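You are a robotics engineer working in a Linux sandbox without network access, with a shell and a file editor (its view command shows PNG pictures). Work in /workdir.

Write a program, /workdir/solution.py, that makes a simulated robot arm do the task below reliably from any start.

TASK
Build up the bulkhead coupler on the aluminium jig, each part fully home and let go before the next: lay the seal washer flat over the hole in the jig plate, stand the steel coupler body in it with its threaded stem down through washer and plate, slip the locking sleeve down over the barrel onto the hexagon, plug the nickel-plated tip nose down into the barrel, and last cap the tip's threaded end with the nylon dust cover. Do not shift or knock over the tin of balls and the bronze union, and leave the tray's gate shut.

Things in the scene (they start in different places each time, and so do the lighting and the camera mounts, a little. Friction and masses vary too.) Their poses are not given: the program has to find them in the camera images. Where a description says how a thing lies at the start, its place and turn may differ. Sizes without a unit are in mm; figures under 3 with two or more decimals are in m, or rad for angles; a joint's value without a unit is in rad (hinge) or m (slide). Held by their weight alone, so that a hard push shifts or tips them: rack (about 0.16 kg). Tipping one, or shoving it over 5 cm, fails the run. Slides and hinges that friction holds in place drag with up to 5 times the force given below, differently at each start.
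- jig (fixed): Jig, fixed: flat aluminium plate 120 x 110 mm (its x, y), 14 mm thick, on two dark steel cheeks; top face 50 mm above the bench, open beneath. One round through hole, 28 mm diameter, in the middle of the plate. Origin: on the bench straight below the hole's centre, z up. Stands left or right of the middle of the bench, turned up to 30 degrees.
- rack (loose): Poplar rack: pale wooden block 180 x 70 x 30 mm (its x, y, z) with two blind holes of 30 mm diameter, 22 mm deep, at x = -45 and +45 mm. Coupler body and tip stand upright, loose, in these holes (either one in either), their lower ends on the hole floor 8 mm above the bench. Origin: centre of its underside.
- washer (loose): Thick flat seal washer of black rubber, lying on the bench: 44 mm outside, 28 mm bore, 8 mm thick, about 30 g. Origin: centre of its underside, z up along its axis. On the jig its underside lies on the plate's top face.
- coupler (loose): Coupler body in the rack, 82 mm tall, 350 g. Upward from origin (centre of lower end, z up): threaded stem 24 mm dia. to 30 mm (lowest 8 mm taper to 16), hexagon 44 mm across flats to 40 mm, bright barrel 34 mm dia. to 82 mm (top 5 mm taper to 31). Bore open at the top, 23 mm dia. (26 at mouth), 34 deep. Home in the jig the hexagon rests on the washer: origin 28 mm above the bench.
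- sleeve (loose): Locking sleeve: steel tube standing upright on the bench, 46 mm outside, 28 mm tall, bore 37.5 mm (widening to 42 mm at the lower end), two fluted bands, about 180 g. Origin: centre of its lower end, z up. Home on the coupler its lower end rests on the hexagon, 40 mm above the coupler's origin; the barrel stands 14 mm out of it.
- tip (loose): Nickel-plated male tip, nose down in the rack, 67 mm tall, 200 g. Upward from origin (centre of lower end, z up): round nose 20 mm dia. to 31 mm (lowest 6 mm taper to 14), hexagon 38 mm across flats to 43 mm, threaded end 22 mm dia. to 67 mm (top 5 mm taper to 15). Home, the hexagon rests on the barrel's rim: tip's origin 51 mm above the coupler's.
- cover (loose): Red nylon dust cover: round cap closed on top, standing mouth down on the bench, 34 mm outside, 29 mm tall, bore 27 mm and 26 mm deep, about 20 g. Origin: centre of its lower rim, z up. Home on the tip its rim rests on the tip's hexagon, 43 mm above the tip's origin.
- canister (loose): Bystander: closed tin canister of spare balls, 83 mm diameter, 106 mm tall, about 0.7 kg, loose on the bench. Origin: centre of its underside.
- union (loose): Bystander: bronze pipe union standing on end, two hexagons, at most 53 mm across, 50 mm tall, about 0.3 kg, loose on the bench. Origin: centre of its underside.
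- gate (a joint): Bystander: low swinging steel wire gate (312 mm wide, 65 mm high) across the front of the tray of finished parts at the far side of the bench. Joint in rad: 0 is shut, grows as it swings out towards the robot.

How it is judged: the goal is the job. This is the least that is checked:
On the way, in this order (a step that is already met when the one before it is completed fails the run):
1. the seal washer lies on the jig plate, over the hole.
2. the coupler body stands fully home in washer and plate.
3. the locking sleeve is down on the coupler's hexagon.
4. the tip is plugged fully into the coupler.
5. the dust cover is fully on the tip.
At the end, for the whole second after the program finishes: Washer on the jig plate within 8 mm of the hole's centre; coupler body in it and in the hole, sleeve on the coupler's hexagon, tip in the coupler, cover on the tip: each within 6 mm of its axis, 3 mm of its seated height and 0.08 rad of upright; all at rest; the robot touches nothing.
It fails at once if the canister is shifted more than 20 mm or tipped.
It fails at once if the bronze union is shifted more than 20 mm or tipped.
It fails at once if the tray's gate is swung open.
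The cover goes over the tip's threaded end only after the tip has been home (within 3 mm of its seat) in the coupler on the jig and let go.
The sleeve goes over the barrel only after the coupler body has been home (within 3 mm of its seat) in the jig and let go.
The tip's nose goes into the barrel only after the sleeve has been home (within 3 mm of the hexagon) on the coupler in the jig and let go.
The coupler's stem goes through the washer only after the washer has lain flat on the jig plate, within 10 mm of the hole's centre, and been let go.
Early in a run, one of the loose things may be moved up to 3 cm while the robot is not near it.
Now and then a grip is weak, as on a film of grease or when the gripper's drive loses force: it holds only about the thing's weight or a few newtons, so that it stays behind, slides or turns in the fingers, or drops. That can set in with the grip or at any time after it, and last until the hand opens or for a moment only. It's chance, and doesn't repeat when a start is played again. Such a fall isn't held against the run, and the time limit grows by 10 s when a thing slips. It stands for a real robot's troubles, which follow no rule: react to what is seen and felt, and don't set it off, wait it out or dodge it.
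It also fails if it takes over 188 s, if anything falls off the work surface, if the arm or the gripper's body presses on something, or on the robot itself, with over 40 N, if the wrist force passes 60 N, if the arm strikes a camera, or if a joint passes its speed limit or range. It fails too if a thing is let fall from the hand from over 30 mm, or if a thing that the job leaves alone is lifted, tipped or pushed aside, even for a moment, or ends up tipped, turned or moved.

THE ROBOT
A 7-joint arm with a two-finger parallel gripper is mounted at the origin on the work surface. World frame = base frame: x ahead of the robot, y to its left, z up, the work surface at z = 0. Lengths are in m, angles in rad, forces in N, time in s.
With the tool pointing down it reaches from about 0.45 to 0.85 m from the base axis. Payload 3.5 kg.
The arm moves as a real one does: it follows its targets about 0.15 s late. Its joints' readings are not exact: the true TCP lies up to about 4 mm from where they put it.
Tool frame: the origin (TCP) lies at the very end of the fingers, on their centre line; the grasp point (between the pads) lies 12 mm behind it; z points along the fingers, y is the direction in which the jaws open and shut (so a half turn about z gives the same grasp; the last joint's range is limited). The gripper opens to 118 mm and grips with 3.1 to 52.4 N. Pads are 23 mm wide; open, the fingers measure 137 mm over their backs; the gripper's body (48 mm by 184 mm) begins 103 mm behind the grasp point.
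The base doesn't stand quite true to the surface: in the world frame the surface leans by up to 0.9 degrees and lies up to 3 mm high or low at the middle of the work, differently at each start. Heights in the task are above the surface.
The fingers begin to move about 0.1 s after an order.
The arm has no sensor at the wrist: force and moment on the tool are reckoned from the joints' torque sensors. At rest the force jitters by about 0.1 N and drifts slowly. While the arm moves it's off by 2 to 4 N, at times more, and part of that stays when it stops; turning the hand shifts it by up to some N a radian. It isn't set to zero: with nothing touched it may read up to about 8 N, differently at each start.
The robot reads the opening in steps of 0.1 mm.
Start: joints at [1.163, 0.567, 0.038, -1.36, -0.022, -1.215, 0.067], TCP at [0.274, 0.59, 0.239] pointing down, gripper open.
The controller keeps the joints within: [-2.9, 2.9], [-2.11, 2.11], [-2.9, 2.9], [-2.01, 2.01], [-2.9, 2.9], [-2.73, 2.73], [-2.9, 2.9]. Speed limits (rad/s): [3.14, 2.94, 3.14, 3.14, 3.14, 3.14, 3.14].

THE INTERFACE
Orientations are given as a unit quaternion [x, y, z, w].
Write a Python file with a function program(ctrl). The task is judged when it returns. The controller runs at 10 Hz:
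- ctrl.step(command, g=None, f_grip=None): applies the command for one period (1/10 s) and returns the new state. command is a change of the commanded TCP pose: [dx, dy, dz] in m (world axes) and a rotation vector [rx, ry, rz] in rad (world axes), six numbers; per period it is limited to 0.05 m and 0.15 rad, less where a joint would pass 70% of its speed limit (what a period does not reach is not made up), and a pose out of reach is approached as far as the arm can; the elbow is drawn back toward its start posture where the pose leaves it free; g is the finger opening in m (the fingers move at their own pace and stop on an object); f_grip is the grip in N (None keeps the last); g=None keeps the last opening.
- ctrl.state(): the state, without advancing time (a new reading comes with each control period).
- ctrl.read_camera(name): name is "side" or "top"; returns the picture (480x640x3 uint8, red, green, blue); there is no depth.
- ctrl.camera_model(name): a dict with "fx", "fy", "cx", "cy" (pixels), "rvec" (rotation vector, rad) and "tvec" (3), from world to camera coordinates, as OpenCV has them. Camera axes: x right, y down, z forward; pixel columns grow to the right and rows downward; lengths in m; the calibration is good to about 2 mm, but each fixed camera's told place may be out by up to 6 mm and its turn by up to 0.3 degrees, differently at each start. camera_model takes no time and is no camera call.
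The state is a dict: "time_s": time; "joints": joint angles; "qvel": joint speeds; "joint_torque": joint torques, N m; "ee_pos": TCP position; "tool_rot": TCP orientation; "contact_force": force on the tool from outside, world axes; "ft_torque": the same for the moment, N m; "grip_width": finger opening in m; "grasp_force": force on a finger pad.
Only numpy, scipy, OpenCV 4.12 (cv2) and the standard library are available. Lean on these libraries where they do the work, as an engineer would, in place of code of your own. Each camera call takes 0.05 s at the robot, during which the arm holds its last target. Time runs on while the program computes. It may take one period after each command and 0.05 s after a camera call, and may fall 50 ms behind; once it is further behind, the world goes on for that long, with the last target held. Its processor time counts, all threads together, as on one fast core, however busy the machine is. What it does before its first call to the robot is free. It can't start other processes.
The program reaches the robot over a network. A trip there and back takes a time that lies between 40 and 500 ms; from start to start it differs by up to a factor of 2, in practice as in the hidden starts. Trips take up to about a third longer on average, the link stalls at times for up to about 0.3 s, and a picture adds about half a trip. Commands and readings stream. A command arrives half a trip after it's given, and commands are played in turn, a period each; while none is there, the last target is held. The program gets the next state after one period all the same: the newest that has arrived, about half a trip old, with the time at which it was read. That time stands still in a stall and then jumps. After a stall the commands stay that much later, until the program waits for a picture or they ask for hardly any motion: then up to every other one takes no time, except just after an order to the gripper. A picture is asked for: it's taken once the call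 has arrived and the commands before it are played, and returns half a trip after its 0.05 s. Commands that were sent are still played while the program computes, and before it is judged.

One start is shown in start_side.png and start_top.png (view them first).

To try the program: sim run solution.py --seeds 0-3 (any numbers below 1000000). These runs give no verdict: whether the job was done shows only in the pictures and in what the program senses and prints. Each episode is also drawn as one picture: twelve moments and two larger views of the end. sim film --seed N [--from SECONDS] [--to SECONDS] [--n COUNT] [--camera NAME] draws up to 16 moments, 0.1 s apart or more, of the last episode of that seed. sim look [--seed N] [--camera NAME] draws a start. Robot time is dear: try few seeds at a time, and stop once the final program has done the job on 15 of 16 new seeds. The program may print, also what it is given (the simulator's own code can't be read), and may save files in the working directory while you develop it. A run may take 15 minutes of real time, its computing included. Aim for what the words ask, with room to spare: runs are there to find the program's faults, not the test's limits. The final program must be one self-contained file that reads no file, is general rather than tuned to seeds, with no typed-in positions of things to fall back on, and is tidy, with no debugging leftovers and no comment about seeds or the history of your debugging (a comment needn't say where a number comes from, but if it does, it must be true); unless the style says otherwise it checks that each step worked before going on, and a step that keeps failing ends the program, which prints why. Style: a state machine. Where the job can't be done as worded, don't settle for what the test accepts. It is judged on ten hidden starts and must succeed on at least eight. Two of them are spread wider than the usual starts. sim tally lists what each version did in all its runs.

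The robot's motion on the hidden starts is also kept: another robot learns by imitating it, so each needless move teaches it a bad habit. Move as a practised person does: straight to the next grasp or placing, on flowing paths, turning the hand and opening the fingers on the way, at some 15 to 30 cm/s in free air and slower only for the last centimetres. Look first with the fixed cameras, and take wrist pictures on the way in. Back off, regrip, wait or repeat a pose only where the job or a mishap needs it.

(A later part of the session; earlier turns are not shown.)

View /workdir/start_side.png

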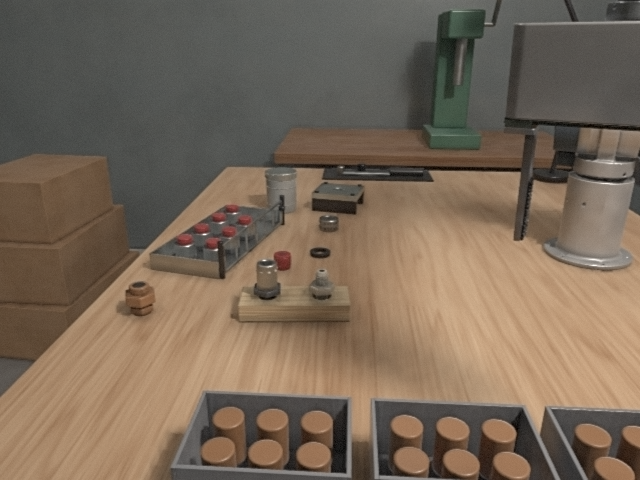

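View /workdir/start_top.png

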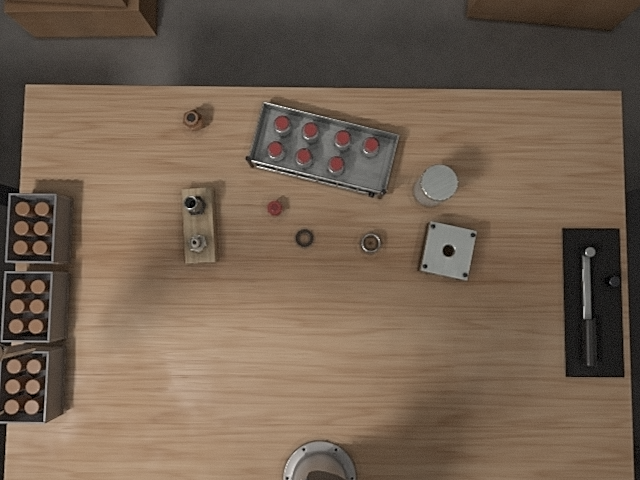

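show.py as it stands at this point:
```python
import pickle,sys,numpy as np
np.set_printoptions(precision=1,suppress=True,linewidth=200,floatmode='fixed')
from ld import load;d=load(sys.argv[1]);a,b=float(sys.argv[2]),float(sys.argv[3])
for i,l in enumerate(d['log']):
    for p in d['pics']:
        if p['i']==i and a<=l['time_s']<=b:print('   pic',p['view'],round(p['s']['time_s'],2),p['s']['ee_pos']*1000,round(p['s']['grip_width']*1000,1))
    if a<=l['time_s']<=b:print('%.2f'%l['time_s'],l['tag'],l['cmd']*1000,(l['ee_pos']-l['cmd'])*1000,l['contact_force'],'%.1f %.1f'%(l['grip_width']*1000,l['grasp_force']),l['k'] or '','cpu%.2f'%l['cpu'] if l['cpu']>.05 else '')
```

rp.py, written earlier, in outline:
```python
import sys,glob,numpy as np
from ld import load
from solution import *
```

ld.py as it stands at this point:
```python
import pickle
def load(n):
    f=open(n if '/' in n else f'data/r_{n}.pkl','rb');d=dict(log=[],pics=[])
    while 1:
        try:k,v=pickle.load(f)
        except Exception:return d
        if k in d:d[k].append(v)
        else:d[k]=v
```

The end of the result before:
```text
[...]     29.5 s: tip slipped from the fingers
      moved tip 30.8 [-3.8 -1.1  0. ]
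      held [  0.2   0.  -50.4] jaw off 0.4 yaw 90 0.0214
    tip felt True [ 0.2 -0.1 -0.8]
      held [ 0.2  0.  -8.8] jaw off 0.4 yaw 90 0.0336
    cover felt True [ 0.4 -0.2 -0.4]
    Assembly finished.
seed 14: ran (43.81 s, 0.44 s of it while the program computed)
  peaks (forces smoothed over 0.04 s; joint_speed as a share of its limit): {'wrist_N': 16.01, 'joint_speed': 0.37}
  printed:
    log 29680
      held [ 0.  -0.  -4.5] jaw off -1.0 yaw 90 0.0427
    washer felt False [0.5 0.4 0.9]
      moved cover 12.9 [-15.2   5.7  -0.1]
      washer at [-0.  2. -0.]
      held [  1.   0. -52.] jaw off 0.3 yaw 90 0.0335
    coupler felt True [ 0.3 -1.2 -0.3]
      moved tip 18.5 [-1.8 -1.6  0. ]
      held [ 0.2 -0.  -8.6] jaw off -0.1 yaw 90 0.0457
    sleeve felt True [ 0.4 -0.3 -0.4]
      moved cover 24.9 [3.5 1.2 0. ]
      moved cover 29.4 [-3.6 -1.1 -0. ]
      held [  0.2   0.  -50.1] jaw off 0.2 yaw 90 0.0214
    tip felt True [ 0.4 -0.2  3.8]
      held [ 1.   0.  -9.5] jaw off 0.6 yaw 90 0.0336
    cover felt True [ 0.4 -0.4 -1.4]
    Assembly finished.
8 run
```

```bash
cd /workdir; python3 show.py 79726 4.7 6.1; echo; python3 show.py 79726 9.6 11.2; echo;python3 show.py 30368 6.2 7.6; echo; python3 show.py 30368 22.6 24.3; echo;python3 show.py 17048 5.2 6.4; cat > hv.py <<'E'
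from rp import *
out=[]
for a in sys.argv[1:]:
    n,tag=a.split('/');d=load(n);S,sn,lab=replay(d);cam=S.cal.cameras['side']
    for p in [p for p in d['pics'] if p['tag']==tag and p['view']=='side'][:4]:
        c=cam.project(p['s']['ee_pos']);K=9;o=c-np.array([200,170])/K
        z=cv2.warpAffine(p['im'][:,:,::-1],np.array([[K,0,-K*o[0]],[0,K,-K*o[1]]]),(400,300),flags=cv2.INTER_CUBIC)
        cv2.putText(z,'%s %.1f h%.1f w%.1f'%(n,p['s']['time_s'],S.cal.height(p['s']['ee_pos'])*1000,p['s']['grip_width']*1000),(2,14),0,.5,(0,255,255));out.append(z)
while len(out)%4:out.append(out[0]*0)
cv2.imwrite('z.png',np.vstack([np.hstack(out[i:i+4]) for i in range(0,len(out),4)]))
E
python3 hv.py 79726/grasp:washer 30368/grasp:washer 17048/grasp:washer 60890/grasp:washer 29680/grasp:washer
```

View /workdir/z.png

```text
4.75 approach:washer [469.2  -9.3   4.0] [ 1.6  0.1 10.0] [0.2 0.9 0.6] 73.9 0.0  
4.84 approach:washer [469.2  -9.3   2.8] [ 1.0 -0.1  6.3] [-0.1  1.8  1.3] 73.9 0.0  
4.94 approach:washer [469.2  -9.3   2.0] [ 0.7 -0.3  3.9] [-0.2  1.2  0.7] 73.9 0.0  
5.05 approach:washer [469.2  -9.3   2.0] [ 0.6 -0.3  2.2] [0.0 1.1 0.4] 73.9 0.0  
5.13 approach:washer [469.2  -9.3   2.0] [ 0.5 -0.3  1.5] [0.4 0.9 0.6] 73.9 0.0  
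5.24 approach:washer [469.2  -9.3   2.0] [ 0.4 -0.3  1.1] [0.4 1.4 0.4] 73.9 0.0  
5.35 grasp:washer [469.2  -9.3   2.0] [ 0.4 -0.3  1.0] [0.6 1.4 0.3] 73.9 0.0 {'g': np.float64(0.033999999999999996), 'f_grip': 10.0} 
   pic top 5.53 [469.5  -9.6   2.8] 61.4
   pic side 5.68 [469.7  -9.7   2.9] 41.3
5.78 carry:washer [469.2  -9.3   5.7] [ 0.5 -1.7 -2.3] [ 0.3  6.1 54.9] 39.0 36.4 {'g': np.float64(0.033999999999999996), 'f_grip': 22.0} cpu0.10
5.89 search:washer [469.2  -9.3   9.7] [ 0.5 -2.4 -6.1] [ 0.9  5.8 49.4] 38.6 34.2 {'g': np.float64(0.074), 'f_grip': None} 
5.99 search:washer [469.2  -9.2  21.7] [  0.6  -2.7 -17.3] [ 1.8  1.4 13.5] 39.3 6.8  
6.09 search:washer [469.2  -8.1  41.3] [ -2.2  -2.6 -34.1] [ 1.4  1.9 -0.9] 57.3 0.0  

9.68 approach:washer [458.3 -10.9   1.6] [0.4 0.7 1.6] [0.3 0.8 0.6] 73.9 0.0  
9.78 approach:washer [458.3 -10.9   1.6] [0.4 0.5 1.2] [0.4 0.7 0.8] 73.9 0.0  
9.88 approach:washer [458.3 -10.9   1.6] [0.3 0.4 1.0] [0.4 0.6 1.1] 73.9 0.0  
9.98 grasp:washer [458.3 -10.9   1.6] [0.3 0.3 0.9] [0.4 0.5 1.1] 73.9 0.0 {'g': np.float64(0.033999999999999996), 'f_grip': 10.0} 
   pic top 10.18 [458.5 -10.6   2.4] 61.4
   pic side 10.39 [458.9 -11.1   2.8] 39.9
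10.49 grasp:washer [458.3 -10.9   1.6] [ 0.4 -1.6  1.6] [-1.0  5.5 49.2] 39.2 27.7 {'g': np.float64(0.062), 'f_grip': None} cpu0.09
10.58 grasp:washer [458.3 -10.9   1.6] [ 0.3 -1.7  1.5] [-2.1  3.3 39.2] 40.1 19.4  
10.68 grasp:washer [458.3 -10.9   1.6] [ 0.2 -1.6  1.3] [-0.3  0.8  0.8] 54.9 0.1  
10.78 search:washer [458.3 -10.9   5.4] [ 0.2 -1.6 -2.5] [0.8 0.8 4.4] 61.3 2.0 {'g': np.float64(0.074), 'f_grip': None} 
10.88 search:washer [458.3 -10.9  16.7] [  0.2  -1.6 -13.8] [0.4 0.8 3.1] 62.2 1.5  
10.98 search:washer [458.3  -8.0  35.3] [ -0.4  -4.8 -31.8] [ 0.4  0.7 -0.7] 72.0 0.0  
11.08 search:washer [458.3   2.8  59.2] [ -4.8 -15.8 -48.1] [ 0.4  0.5 -2.0] 73.7 0.0  
11.18 search:washer [458.3  19.6  83.1] [ -4.8 -30.1 -55.0] [ 1.0  0.3 -0.6] 73.9 0.0  

6.28 approach:washer [ 695.7 -143.8    7.5] [0.3 0.2 1.2] [-2.4  0.9 -0.1] 73.9 0.0  
6.38 grasp:washer [ 695.7 -143.8    7.5] [0.2 0.2 0.6] [-2.8  0.9 -0.4] 73.9 0.0 {'g': np.float64(0.033999999999999996), 'f_grip': 10.0} 
   pic top 6.6 [ 695.5 -143.5    7.1] 59.7
   pic side 6.78 [ 695.5 -143.7    7.1] 41.1
6.89 grasp:washer [ 695.7 -143.8    7.5] [-0.2  0.1 -0.4] [-1.5  2.3  8.6] 41.1 19.8 {'g': np.float64(0.062), 'f_grip': None} cpu0.09
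6.98 grasp:washer [ 695.7 -143.8    7.5] [-0.2  0.1 -0.4] [-1.3  2.2  8.5] 41.1 19.8  
7.09 grasp:washer [ 695.7 -143.8    7.5] [-0.2  0.1 -0.7] [-2.7  1.7 -0.6] 52.0 0.0  
7.19 grasp:washer [ 695.7 -143.8    7.5] [-0.7  0.4 -1.3] [-3.4  1.7 -0.7] 60.8 0.0  
7.28 search:washer [ 695.7 -143.8   11.3] [-1.0  0.5 -5.5] [-3.1  1.9 -0.7] 61.9 0.0 {'g': np.float64(0.074), 'f_grip': None} 
7.40 search:washer [ 695.7 -143.8   22.3] [ -0.4   0.3 -15.7] [-3.1  1.8 -1.0] 62.0 0.0  
7.49 search:washer [ 695.7 -143.3   40.7] [  0.8  -0.4 -31.4] [-3.1  1.1 -1.6] 70.5 0.0  
7.59 search:washer [ 695.7 -140.5   66.1] [  0.0  -3.0 -49.8] [-2.5  0.7 -2.9] 73.6 0.0  

22.64 approach:washer [ 669.6 -132.6   15.1] [ 2.6  3.7 29.1] [-0.6  1.3 -1.5] 73.9 0.0  
22.73 approach:washer [ 669.6 -132.6   10.3] [ 1.8  2.3 22.4] [-0.8  1.8 -0.7] 73.9 0.0  
22.85 approach:washer [ 669.6 -132.6    7.9] [ 1.2  1.5 14.0] [-0.0  1.4 -1.1] 73.9 0.0  
22.94 approach:washer [ 669.6 -132.6    6.7] [0.8 1.1 9.0] [-0.6  0.5 -0.9] 73.9 0.0  
23.04 approach:washer [ 669.6 -132.6    5.9] [0.5 0.8 5.4] [-1.3  0.5 -0.9] 73.9 0.0  
23.14 approach:washer [ 669.6 -132.6    5.9] [0.4 0.5 3.0] [-0.5  0.1 -1.2] 73.9 0.0  
23.23 approach:washer [ 669.6 -132.6    5.9] [0.4 0.3 1.9] [-0.7  0.1 -1.1] 73.9 0.0  
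23.35 approach:washer [ 669.6 -132.6    5.9] [0.3 0.1 1.2] [-0.9  0.6 -1.2] 73.9 0.0  
23.45 grasp:washer [ 669.6 -132.6    5.9] [ 0.3 -0.0  1.0] [-0.9  0.5 -1.2] 73.9 0.0 {'g': np.float64(0.033999999999999996), 'f_grip': 10.0} 
   pic top 23.67 [ 669.8 -132.9    6.7] 59.7
   pic side 23.86 [ 669.8 -132.9    6.7] 41.9
23.97 carry:washer [ 669.6 -132.6    9.9] [ 0.1 -0.3 -3.2] [-1.0  0.7 -1.0] 41.9 10.0 {'g': np.float64(0.033999999999999996), 'f_grip': 22.0} cpu0.09
24.07 carry:washer [ 669.6 -132.6   20.8] [  0.6  -0.6 -13.4] [-2.8  4.3 48.4] 37.1 25.9  
24.17 search:washer [ 669.6 -132.6   24.5] [  0.7  -0.7 -16.1] [-2.2  3.4 13.1] 34.5 8.1 {'g': np.float64(0.074), 'f_grip': None} 
24.26 search:washer [ 669.6 -132.5   35.7] [ -1.2  -0.7 -25.0] [-1.1  1.2 -3.0] 34.0 0.0  

5.22 approach:washer [453.9  57.1   5.2] [0.3 0.2 1.1] [ 0.9  2.9 -0.3] 73.9 0.0  
5.34 grasp:washer [453.9  57.1   5.2] [0.3 0.2 0.9] [ 1.0  3.1 -0.1] 73.9 0.0 {'g': np.float64(0.033999999999999996), 'f_grip': 10.0} 
   pic top 5.56 [454.2  57.3   6.0] 61.4
   pic side 5.83 [454.2  57.3   6.0] 42.3
5.92 carry:washer [453.9  57.1   9.0] [ 0.2  0.2 -3.0] [1.4 3.2 0.7] 42.3 10.0 {'g': np.float64(0.033999999999999996), 'f_grip': 22.0} cpu0.11
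6.03 carry:washer [453.9  57.1  19.5] [  0.4   0.1 -13.4] [3.3 4.6 8.9] 41.2 33.5  
6.13 carry:washer [453.9  57.0  30.8] [  0.7  -1.9 -23.9] [ 4.8  5.4 19.8] 39.3 23.5  
6.23 carry:washer [454.1  49.7  40.2] [ -2.6   4.1 -28.5] [ 1.3  2.5 -1.7] 34.7 0.0  
6.33 search:washer [454.1  49.7  43.8] [ -4.5   3.7 -21.6] [ 1.2  2.3 -2.5] 34.0 0.0 {'g': np.float64(0.074), 'f_grip': None}
```

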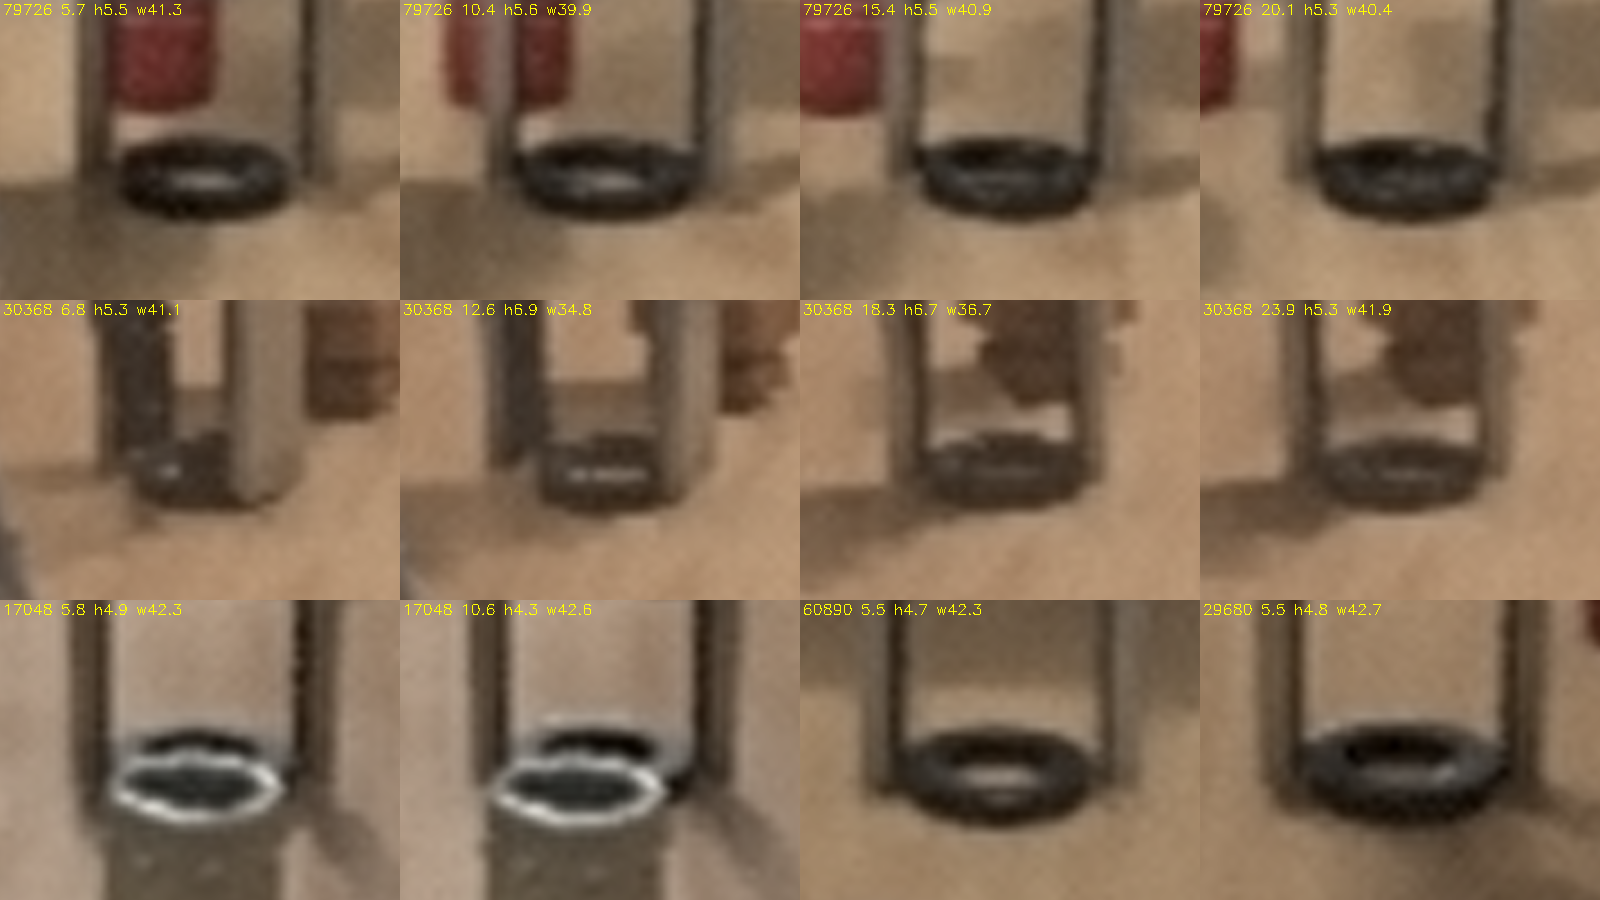

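```bash
cd /workdir; cat > t13.py <<'E'
from rp import *
out=[]
for n in '85548 24542 71824'.split():
    d=load(n);S,sn,lab=replay(d);cam=S.cal.cameras['side']
    for p in [p for p in d['pics'] if p['view']=='side'][1:3]:
        s=p['s'];tcp=s['ee_pos'];rot=(Rotation.from_rotvec(S.cal.hand_lean(tcp))*Rotation.from_quat(s['tool_rot'])*DOWN).as_matrix()
        print(n,p['tag'],s['joints'].round(2).tolist(),s['qvel'].round(3).tolist())
        c=cam.project(tcp+UP*.1);K=5;o=c-np.array([300,320])/K
        z=cv2.warpAffine(p['im'][:,:,::-1],np.array([[K,0,-K*o[0]],[0,K,-K*o[1]]]),(600,680),flags=cv2.INTER_CUBIC)
        for q in cam.project(Solid([BODY_FLANK]+fingers(s['grip_width']),tcp,rot).outline(cam.eye)[0]): cv2.circle(z,tuple(np.round((q-o)*K).astype(int)),1,(0,255,0),-1)
        out.append(z)
cv2.imwrite('z.png',np.vstack([np.hstack(out[0::2]),np.hstack(out[1::2])]))
E
python3 t13.py; python3 rp.py 85548 24542 71824 29680 60890 | cut -c1-200
```

View /workdir/z.png

```text
85548 inspect:washer [0.36, 0.81, -0.34, -1.52, 0.34, -0.88, 1.47] [-0.003, -0.001, 0.005, 0.001, -0.004, 0.002, 0.004]
85548 grasp:washer [0.16, 0.84, -0.18, -1.58, 0.22, -0.75, 1.44] [-0.001, -0.012, 0.001, 0.0, -0.005, 0.0, 0.003]
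24542 inspect:washer [0.3, 0.74, -0.39, -1.69, 0.39, -0.78, 1.29] [-0.006, -0.016, 0.006, 0.0, -0.012, 0.003, 0.009]
24542 grasp:washer [0.02, 0.78, -0.21, -1.73, 0.26, -0.66, 1.23] [0.002, -0.015, 0.001, 0.001, -0.002, -0.0, 0.003]
71824 inspect:washer [0.22, 0.67, 0.0, -1.75, 0.01, -0.73, -1.35] [0.0, 0.004, -0.001, 0.003, -0.002, -0.001, 0.0]
71824 grasp:washer [0.14, 0.74, -0.01, -1.77, 0.02, -0.64, -1.46] [-0.0, -0.001, 0.0, 0.001, -0.001, -0.001, -0.001]
== 85548 lean [ 1.2 -0.8]
top iwa -0.1 -0.3; iwa -0.1 0.4; gwa 0.6 -0.6; gwa 0.4 0.7; gco -0.3 0.5; gco 0.2 -0.2; gsl 0.3 0.4; gsl -0.2 -0.5; gti -0.5 0.5; gti -0.2 -0.2 | pads []
side iwa 0.0 0.1; gwa -0.1 -0.2; rwa -0.1 0.0; gco 0.3 0.0; rco 0.1 -0.4; gsl -0.2 0.5; rsl 0.0 -0.4; gti 0.0 0.0; rti -0.1 0.2; gco -0.0 -0.0; rco -0.1 0.0 | pads [ 0.0  0.1  0.1  0.0  0.4  0.1  0.5 
  after 1 washer [-0.2  0.8 -0.4] jig [-0.2  1.3 -1.8]
  after 5 washer [-0.2 -0.0  0.2] jig [-0.2  0.4 -0.3]
final washer [624.8  -1.9   2.4] speed at look [np.float64(0.096), np.float64(0.005)]
== 24542 lean [-0.3  1.2]
top iwa 1.1 -0.2; iwa -0.2 -1.0; gwa -1.4 0.6; gwa -1.9 0.0; gco 0.1 0.8; gco -0.1 -0.2; gsl 0.6 0.8; gsl 0.4 0.1; gti 0.4 0.4; gti -0.2 -0.1; gco 1.1 0.7; gco 0.1 0.4 | pads []
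side iwa -0.4 -0.3; gwa 0.2 -0.5; rwa -0.1 0.0; gco 0.1 0.3; rco -0.1 0.1; gsl -0.4 -0.0; rsl -0.1 -0.1; gti -0.0 0.0; rti 0.1 0.2; gco 0.2 0.0; rco 0.0 -0.0 | pads [-0.2 -0.2 -0.2  0.3  0.7  0.1  0.2
  after 1 washer [ 0.6 -0.7  0.4] jig [ 0.4 -1.2  0.7]
  after 5 washer [0.2 1.7 1.1] jig [0.4 1.7 1.1]
final washer [562.9 -95.2   2.4] speed at look [np.float64(0.097), np.float64(0.016)]
== 71824 lean [ 1.1 -2.3]
top iwa -0.1 -1.2; iwa 0.1 -0.3; gwa -0.6 -1.3; gwa 0.3 -0.0; rwa -0.4 -1.1; rwa -0.2 -0.1; rco -0.7 -0.6; rco 0.5 0.7; rsl -0.7 -0.5; rsl -0.2 0.7; rti -0.9 -0.2; rti 0.3 1.0; gco 0.2 -0.9; gco -0.0 
side iwa -0.5 0.3; gwa -0.1 -0.0; rwa 0.1 0.1; gco 0.4 -0.2; rco -0.1 -0.1; gsl -0.3 -0.2; rsl 0.0 0.0; gti 0.4 -0.1; rti 0.1 -0.1; gco -0.1 0.2; rco 0.0 -0.0 | pads [-0.4 -0.3 -0.1 -0.1  0.2  0.1  0.
  after 1 washer [ 0.7  0.1 -1.2] jig [ 1.2  0.0 -0.8]
  after 5 washer [ 0.3  0.2 -0.5] jig [ 0.7  0.2 -0.2]
final washer [573.9  45.3   3.4] speed at look [np.float64(0.012), np.float64(0.004)]
== 29680 lean [-0.7 -0.4]
top iwa -0.2 -0.6; iwa -0.2 -0.6; gwa -0.3 -0.3; gwa -0.0 -0.2; gco 0.0 0.2; gco 0.2 -0.3; gti -0.2 0.4; gti 0.1 -0.1; gco -0.2 0.4; gco 1.0 1.1 | pads []
side iwa -0.2 0.1; gwa -0.3 0.3; rwa -0.0 -0.0; gco 0.3 -0.3; rco 0.1 -0.2; gsl -0.1 0.0; rsl 0.1 -0.3; gti 0.1 -0.1; rti 0.1 0.0; gco -0.0 0.4; rco 0.2 -0.0 | pads [-0.1 -0.0 -0.1 -0.2  0.3 -0.4 -0.0
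  after 1 washer [0.3 0.5 0.5] jig [0.5 1.4 0.5]
  after 5 washer [0.2 0.5 0.3] jig [-0.1  1.3  0.6]
final washer [521.3 109.7   0.6] speed at look [np.float64(0.019), np.float64(0.004)]
== 60890 lean [0.0 0.5]
top iwa 0.4 -0.4; iwa 0.1 -0.4; gwa -0.2 -1.3; gwa 0.3 -1.5; gco 0.0 0.2; gco 0.1 -0.5; gsl 0.1 -0.0; gsl 0.0 0.2; gti 0.1 0.3; gti 0.6 0.2; sti -0.9 1.3; sti -0.4 0.5; gti -0.7 0.5; gti -0.1 0.2; gco
side iwa 0.4 -0.0; gwa 0.2 -0.1; rwa 0.8 0.1; gco 0.1 0.8; rco 0.5 -0.1; gsl 0.3 0.0; rsl 0.1 -0.4; gti -0.1 0.1; sti -0.3 -0.3; gti -0.2 0.0; rti -0.1 0.2; gco 0.1 0.0; rco 0.0 -0.0 | pads [-0.0 -0.2
  after 1 washer [-0.4 -0.0  0.2] jig [-0.3  1.4  0.6]
  after 5 washer [ 0.1 -0.2  0.2] jig [0.2 1.0 0.2]
final washer [559.8  74.9   2.9] speed at look [np.float64(0.014), np.float64(0.006)]
```

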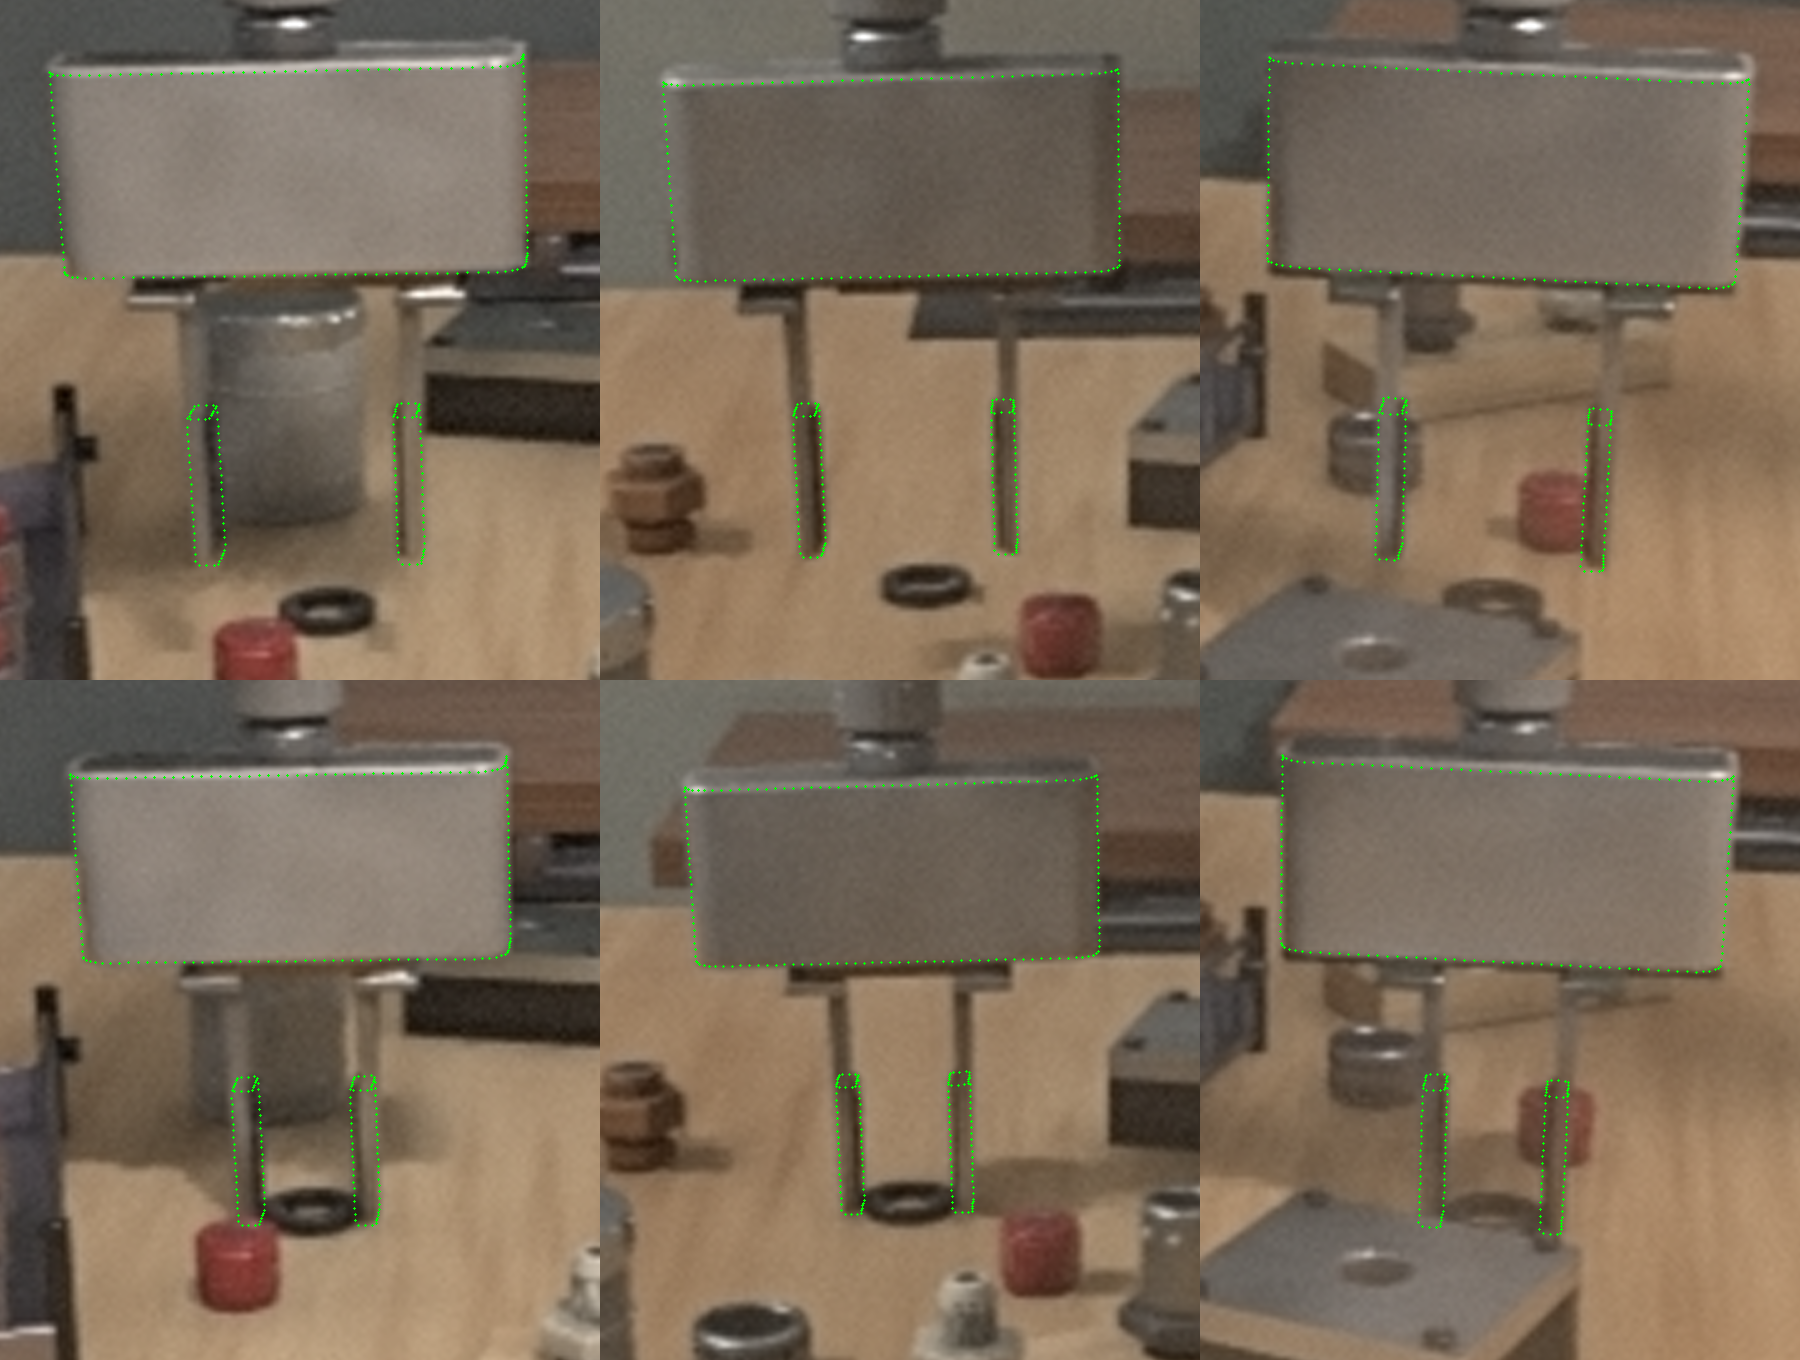

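```bash
cd /workdir; cat > t14.py <<'E'
import glob,numpy as np
from ld import load
np.set_printoptions(precision=1,suppress=True,linewidth=220,floatmode='fixed')
for f in sorted(glob.glob('data/r_*')):
    d=load(f);L=d['log'];i=[k for k,l in enumerate(L) if l['tag']=='grasp:washer'][0]
    print(f[7:12],np.array([(l['ee_pos'][2]-L[i]['cmd'][2])*1e3 for l in L[i-7:i+1]]),np.array([(p['s']['ee_pos'][2]-L[i]['cmd'][2])*1e3 for p in d['pics'] if p['i']==i+1]),'r%.2f'%np.hypot(*L[i]['cmd'][:2]),'w',[round(l['grip_width']*1e3,1) for l in L[i+1:i+4]], 'start',(L[0]['ee_pos']*1e3))
E
python3 t14.py
```

```text
01820 [26.9 19.8 12.2  6.6  3.7  2.0  1.3  1.0] [0.7 0.6] r0.54 w [42.8, 42.7, 42.7] start [273.6 589.3 237.8]
09411 [25.3 18.0 11.2  6.1  3.4  1.9  1.3  1.0] [0.9 0.8] r0.47 w [42.7, 42.2, 42.2] start [273.6 589.3 237.8]
17048 [21.7 13.5  8.0  4.3  2.6  1.6  1.1  0.9] [0.8 0.8] r0.46 w [42.3, 41.2, 39.3] start [273.7 589.3 237.8]
19712 [26.7 18.0 10.5  6.2  3.3  2.0  1.3  1.0] [0.9 0.9] r0.48 w [42.9, 42.8, 42.8] start [273.6 589.3 237.8]
24542 [28.2 20.9 12.8  6.2  3.1  1.7  0.4 -0.7] [-2.3 -1.1] r0.57 w [42.4, 42.4, 42.4] start [273.7 589.3 238.5]
29680 [13.8  7.0  3.9  2.2  1.4  0.9  0.8  0.6] [0.4 0.3] r0.53 w [42.4, 42.1, 42.1] start [273.6 589.3 237.8]
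30368 [25.1 15.8  8.9  4.9  3.0  1.9  1.2  0.6] [-0.4 -0.5] r0.71 w [41.1, 41.1, 52.0] start [273.7 589.3 237.8]
47880 [21.8 13.9  8.5  4.6  2.6  1.5  1.1  0.8] [0.5 0.4] r0.54 w [43.1, 42.6, 42.6] start [273.6 589.3 237.8]
57852 [27.5 18.9 13.0  6.9  4.0  1.6  0.7  0.3] [0.2 0.1] r0.43 w [42.6, 42.0, 42.0] start [273.7 589.3 238.5]
60890 [12.1  6.6  3.4  2.1  1.4  1.0  0.8  0.7] [0.5 0.5] r0.56 w [41.9, 41.7, 41.7] start [273.6 589.3 237.8]
71824 [13.7  2.9  2.9  2.5  1.2  0.7  0.7  0.7] [0.4 0.4] r0.58 w [42.8, 42.3, 42.3] start [273.6 589.3 237.8]
79726 [20.2 12.0  7.1  3.9  2.2  1.5  1.1  1.0] [0.9 0.9] r0.47 w [39.0, 38.6, 39.3] start [273.7 589.3 237.8]
84768 [14.5  9.6  5.2  3.6  2.5  1.6  1.2  1.1] [0.8 0.8] r0.57 w [42.4, 42.4, 42.4] start [273.6 589.3 237.8]
85548 [35.9 23.3 14.3  7.9  4.0  2.0  0.5 -0.8] [-2.8 -0.9] r0.62 w [42.7, 42.3, 42.3] start [273.6 589.3 238.5]
86384 [26.8 20.5 13.0  8.8  3.7  1.8  1.0  0.3] [-0.1 -0.1] r0.63 w [42.8, 42.4, 42.4] start [273.7 589.3 238.5]
```

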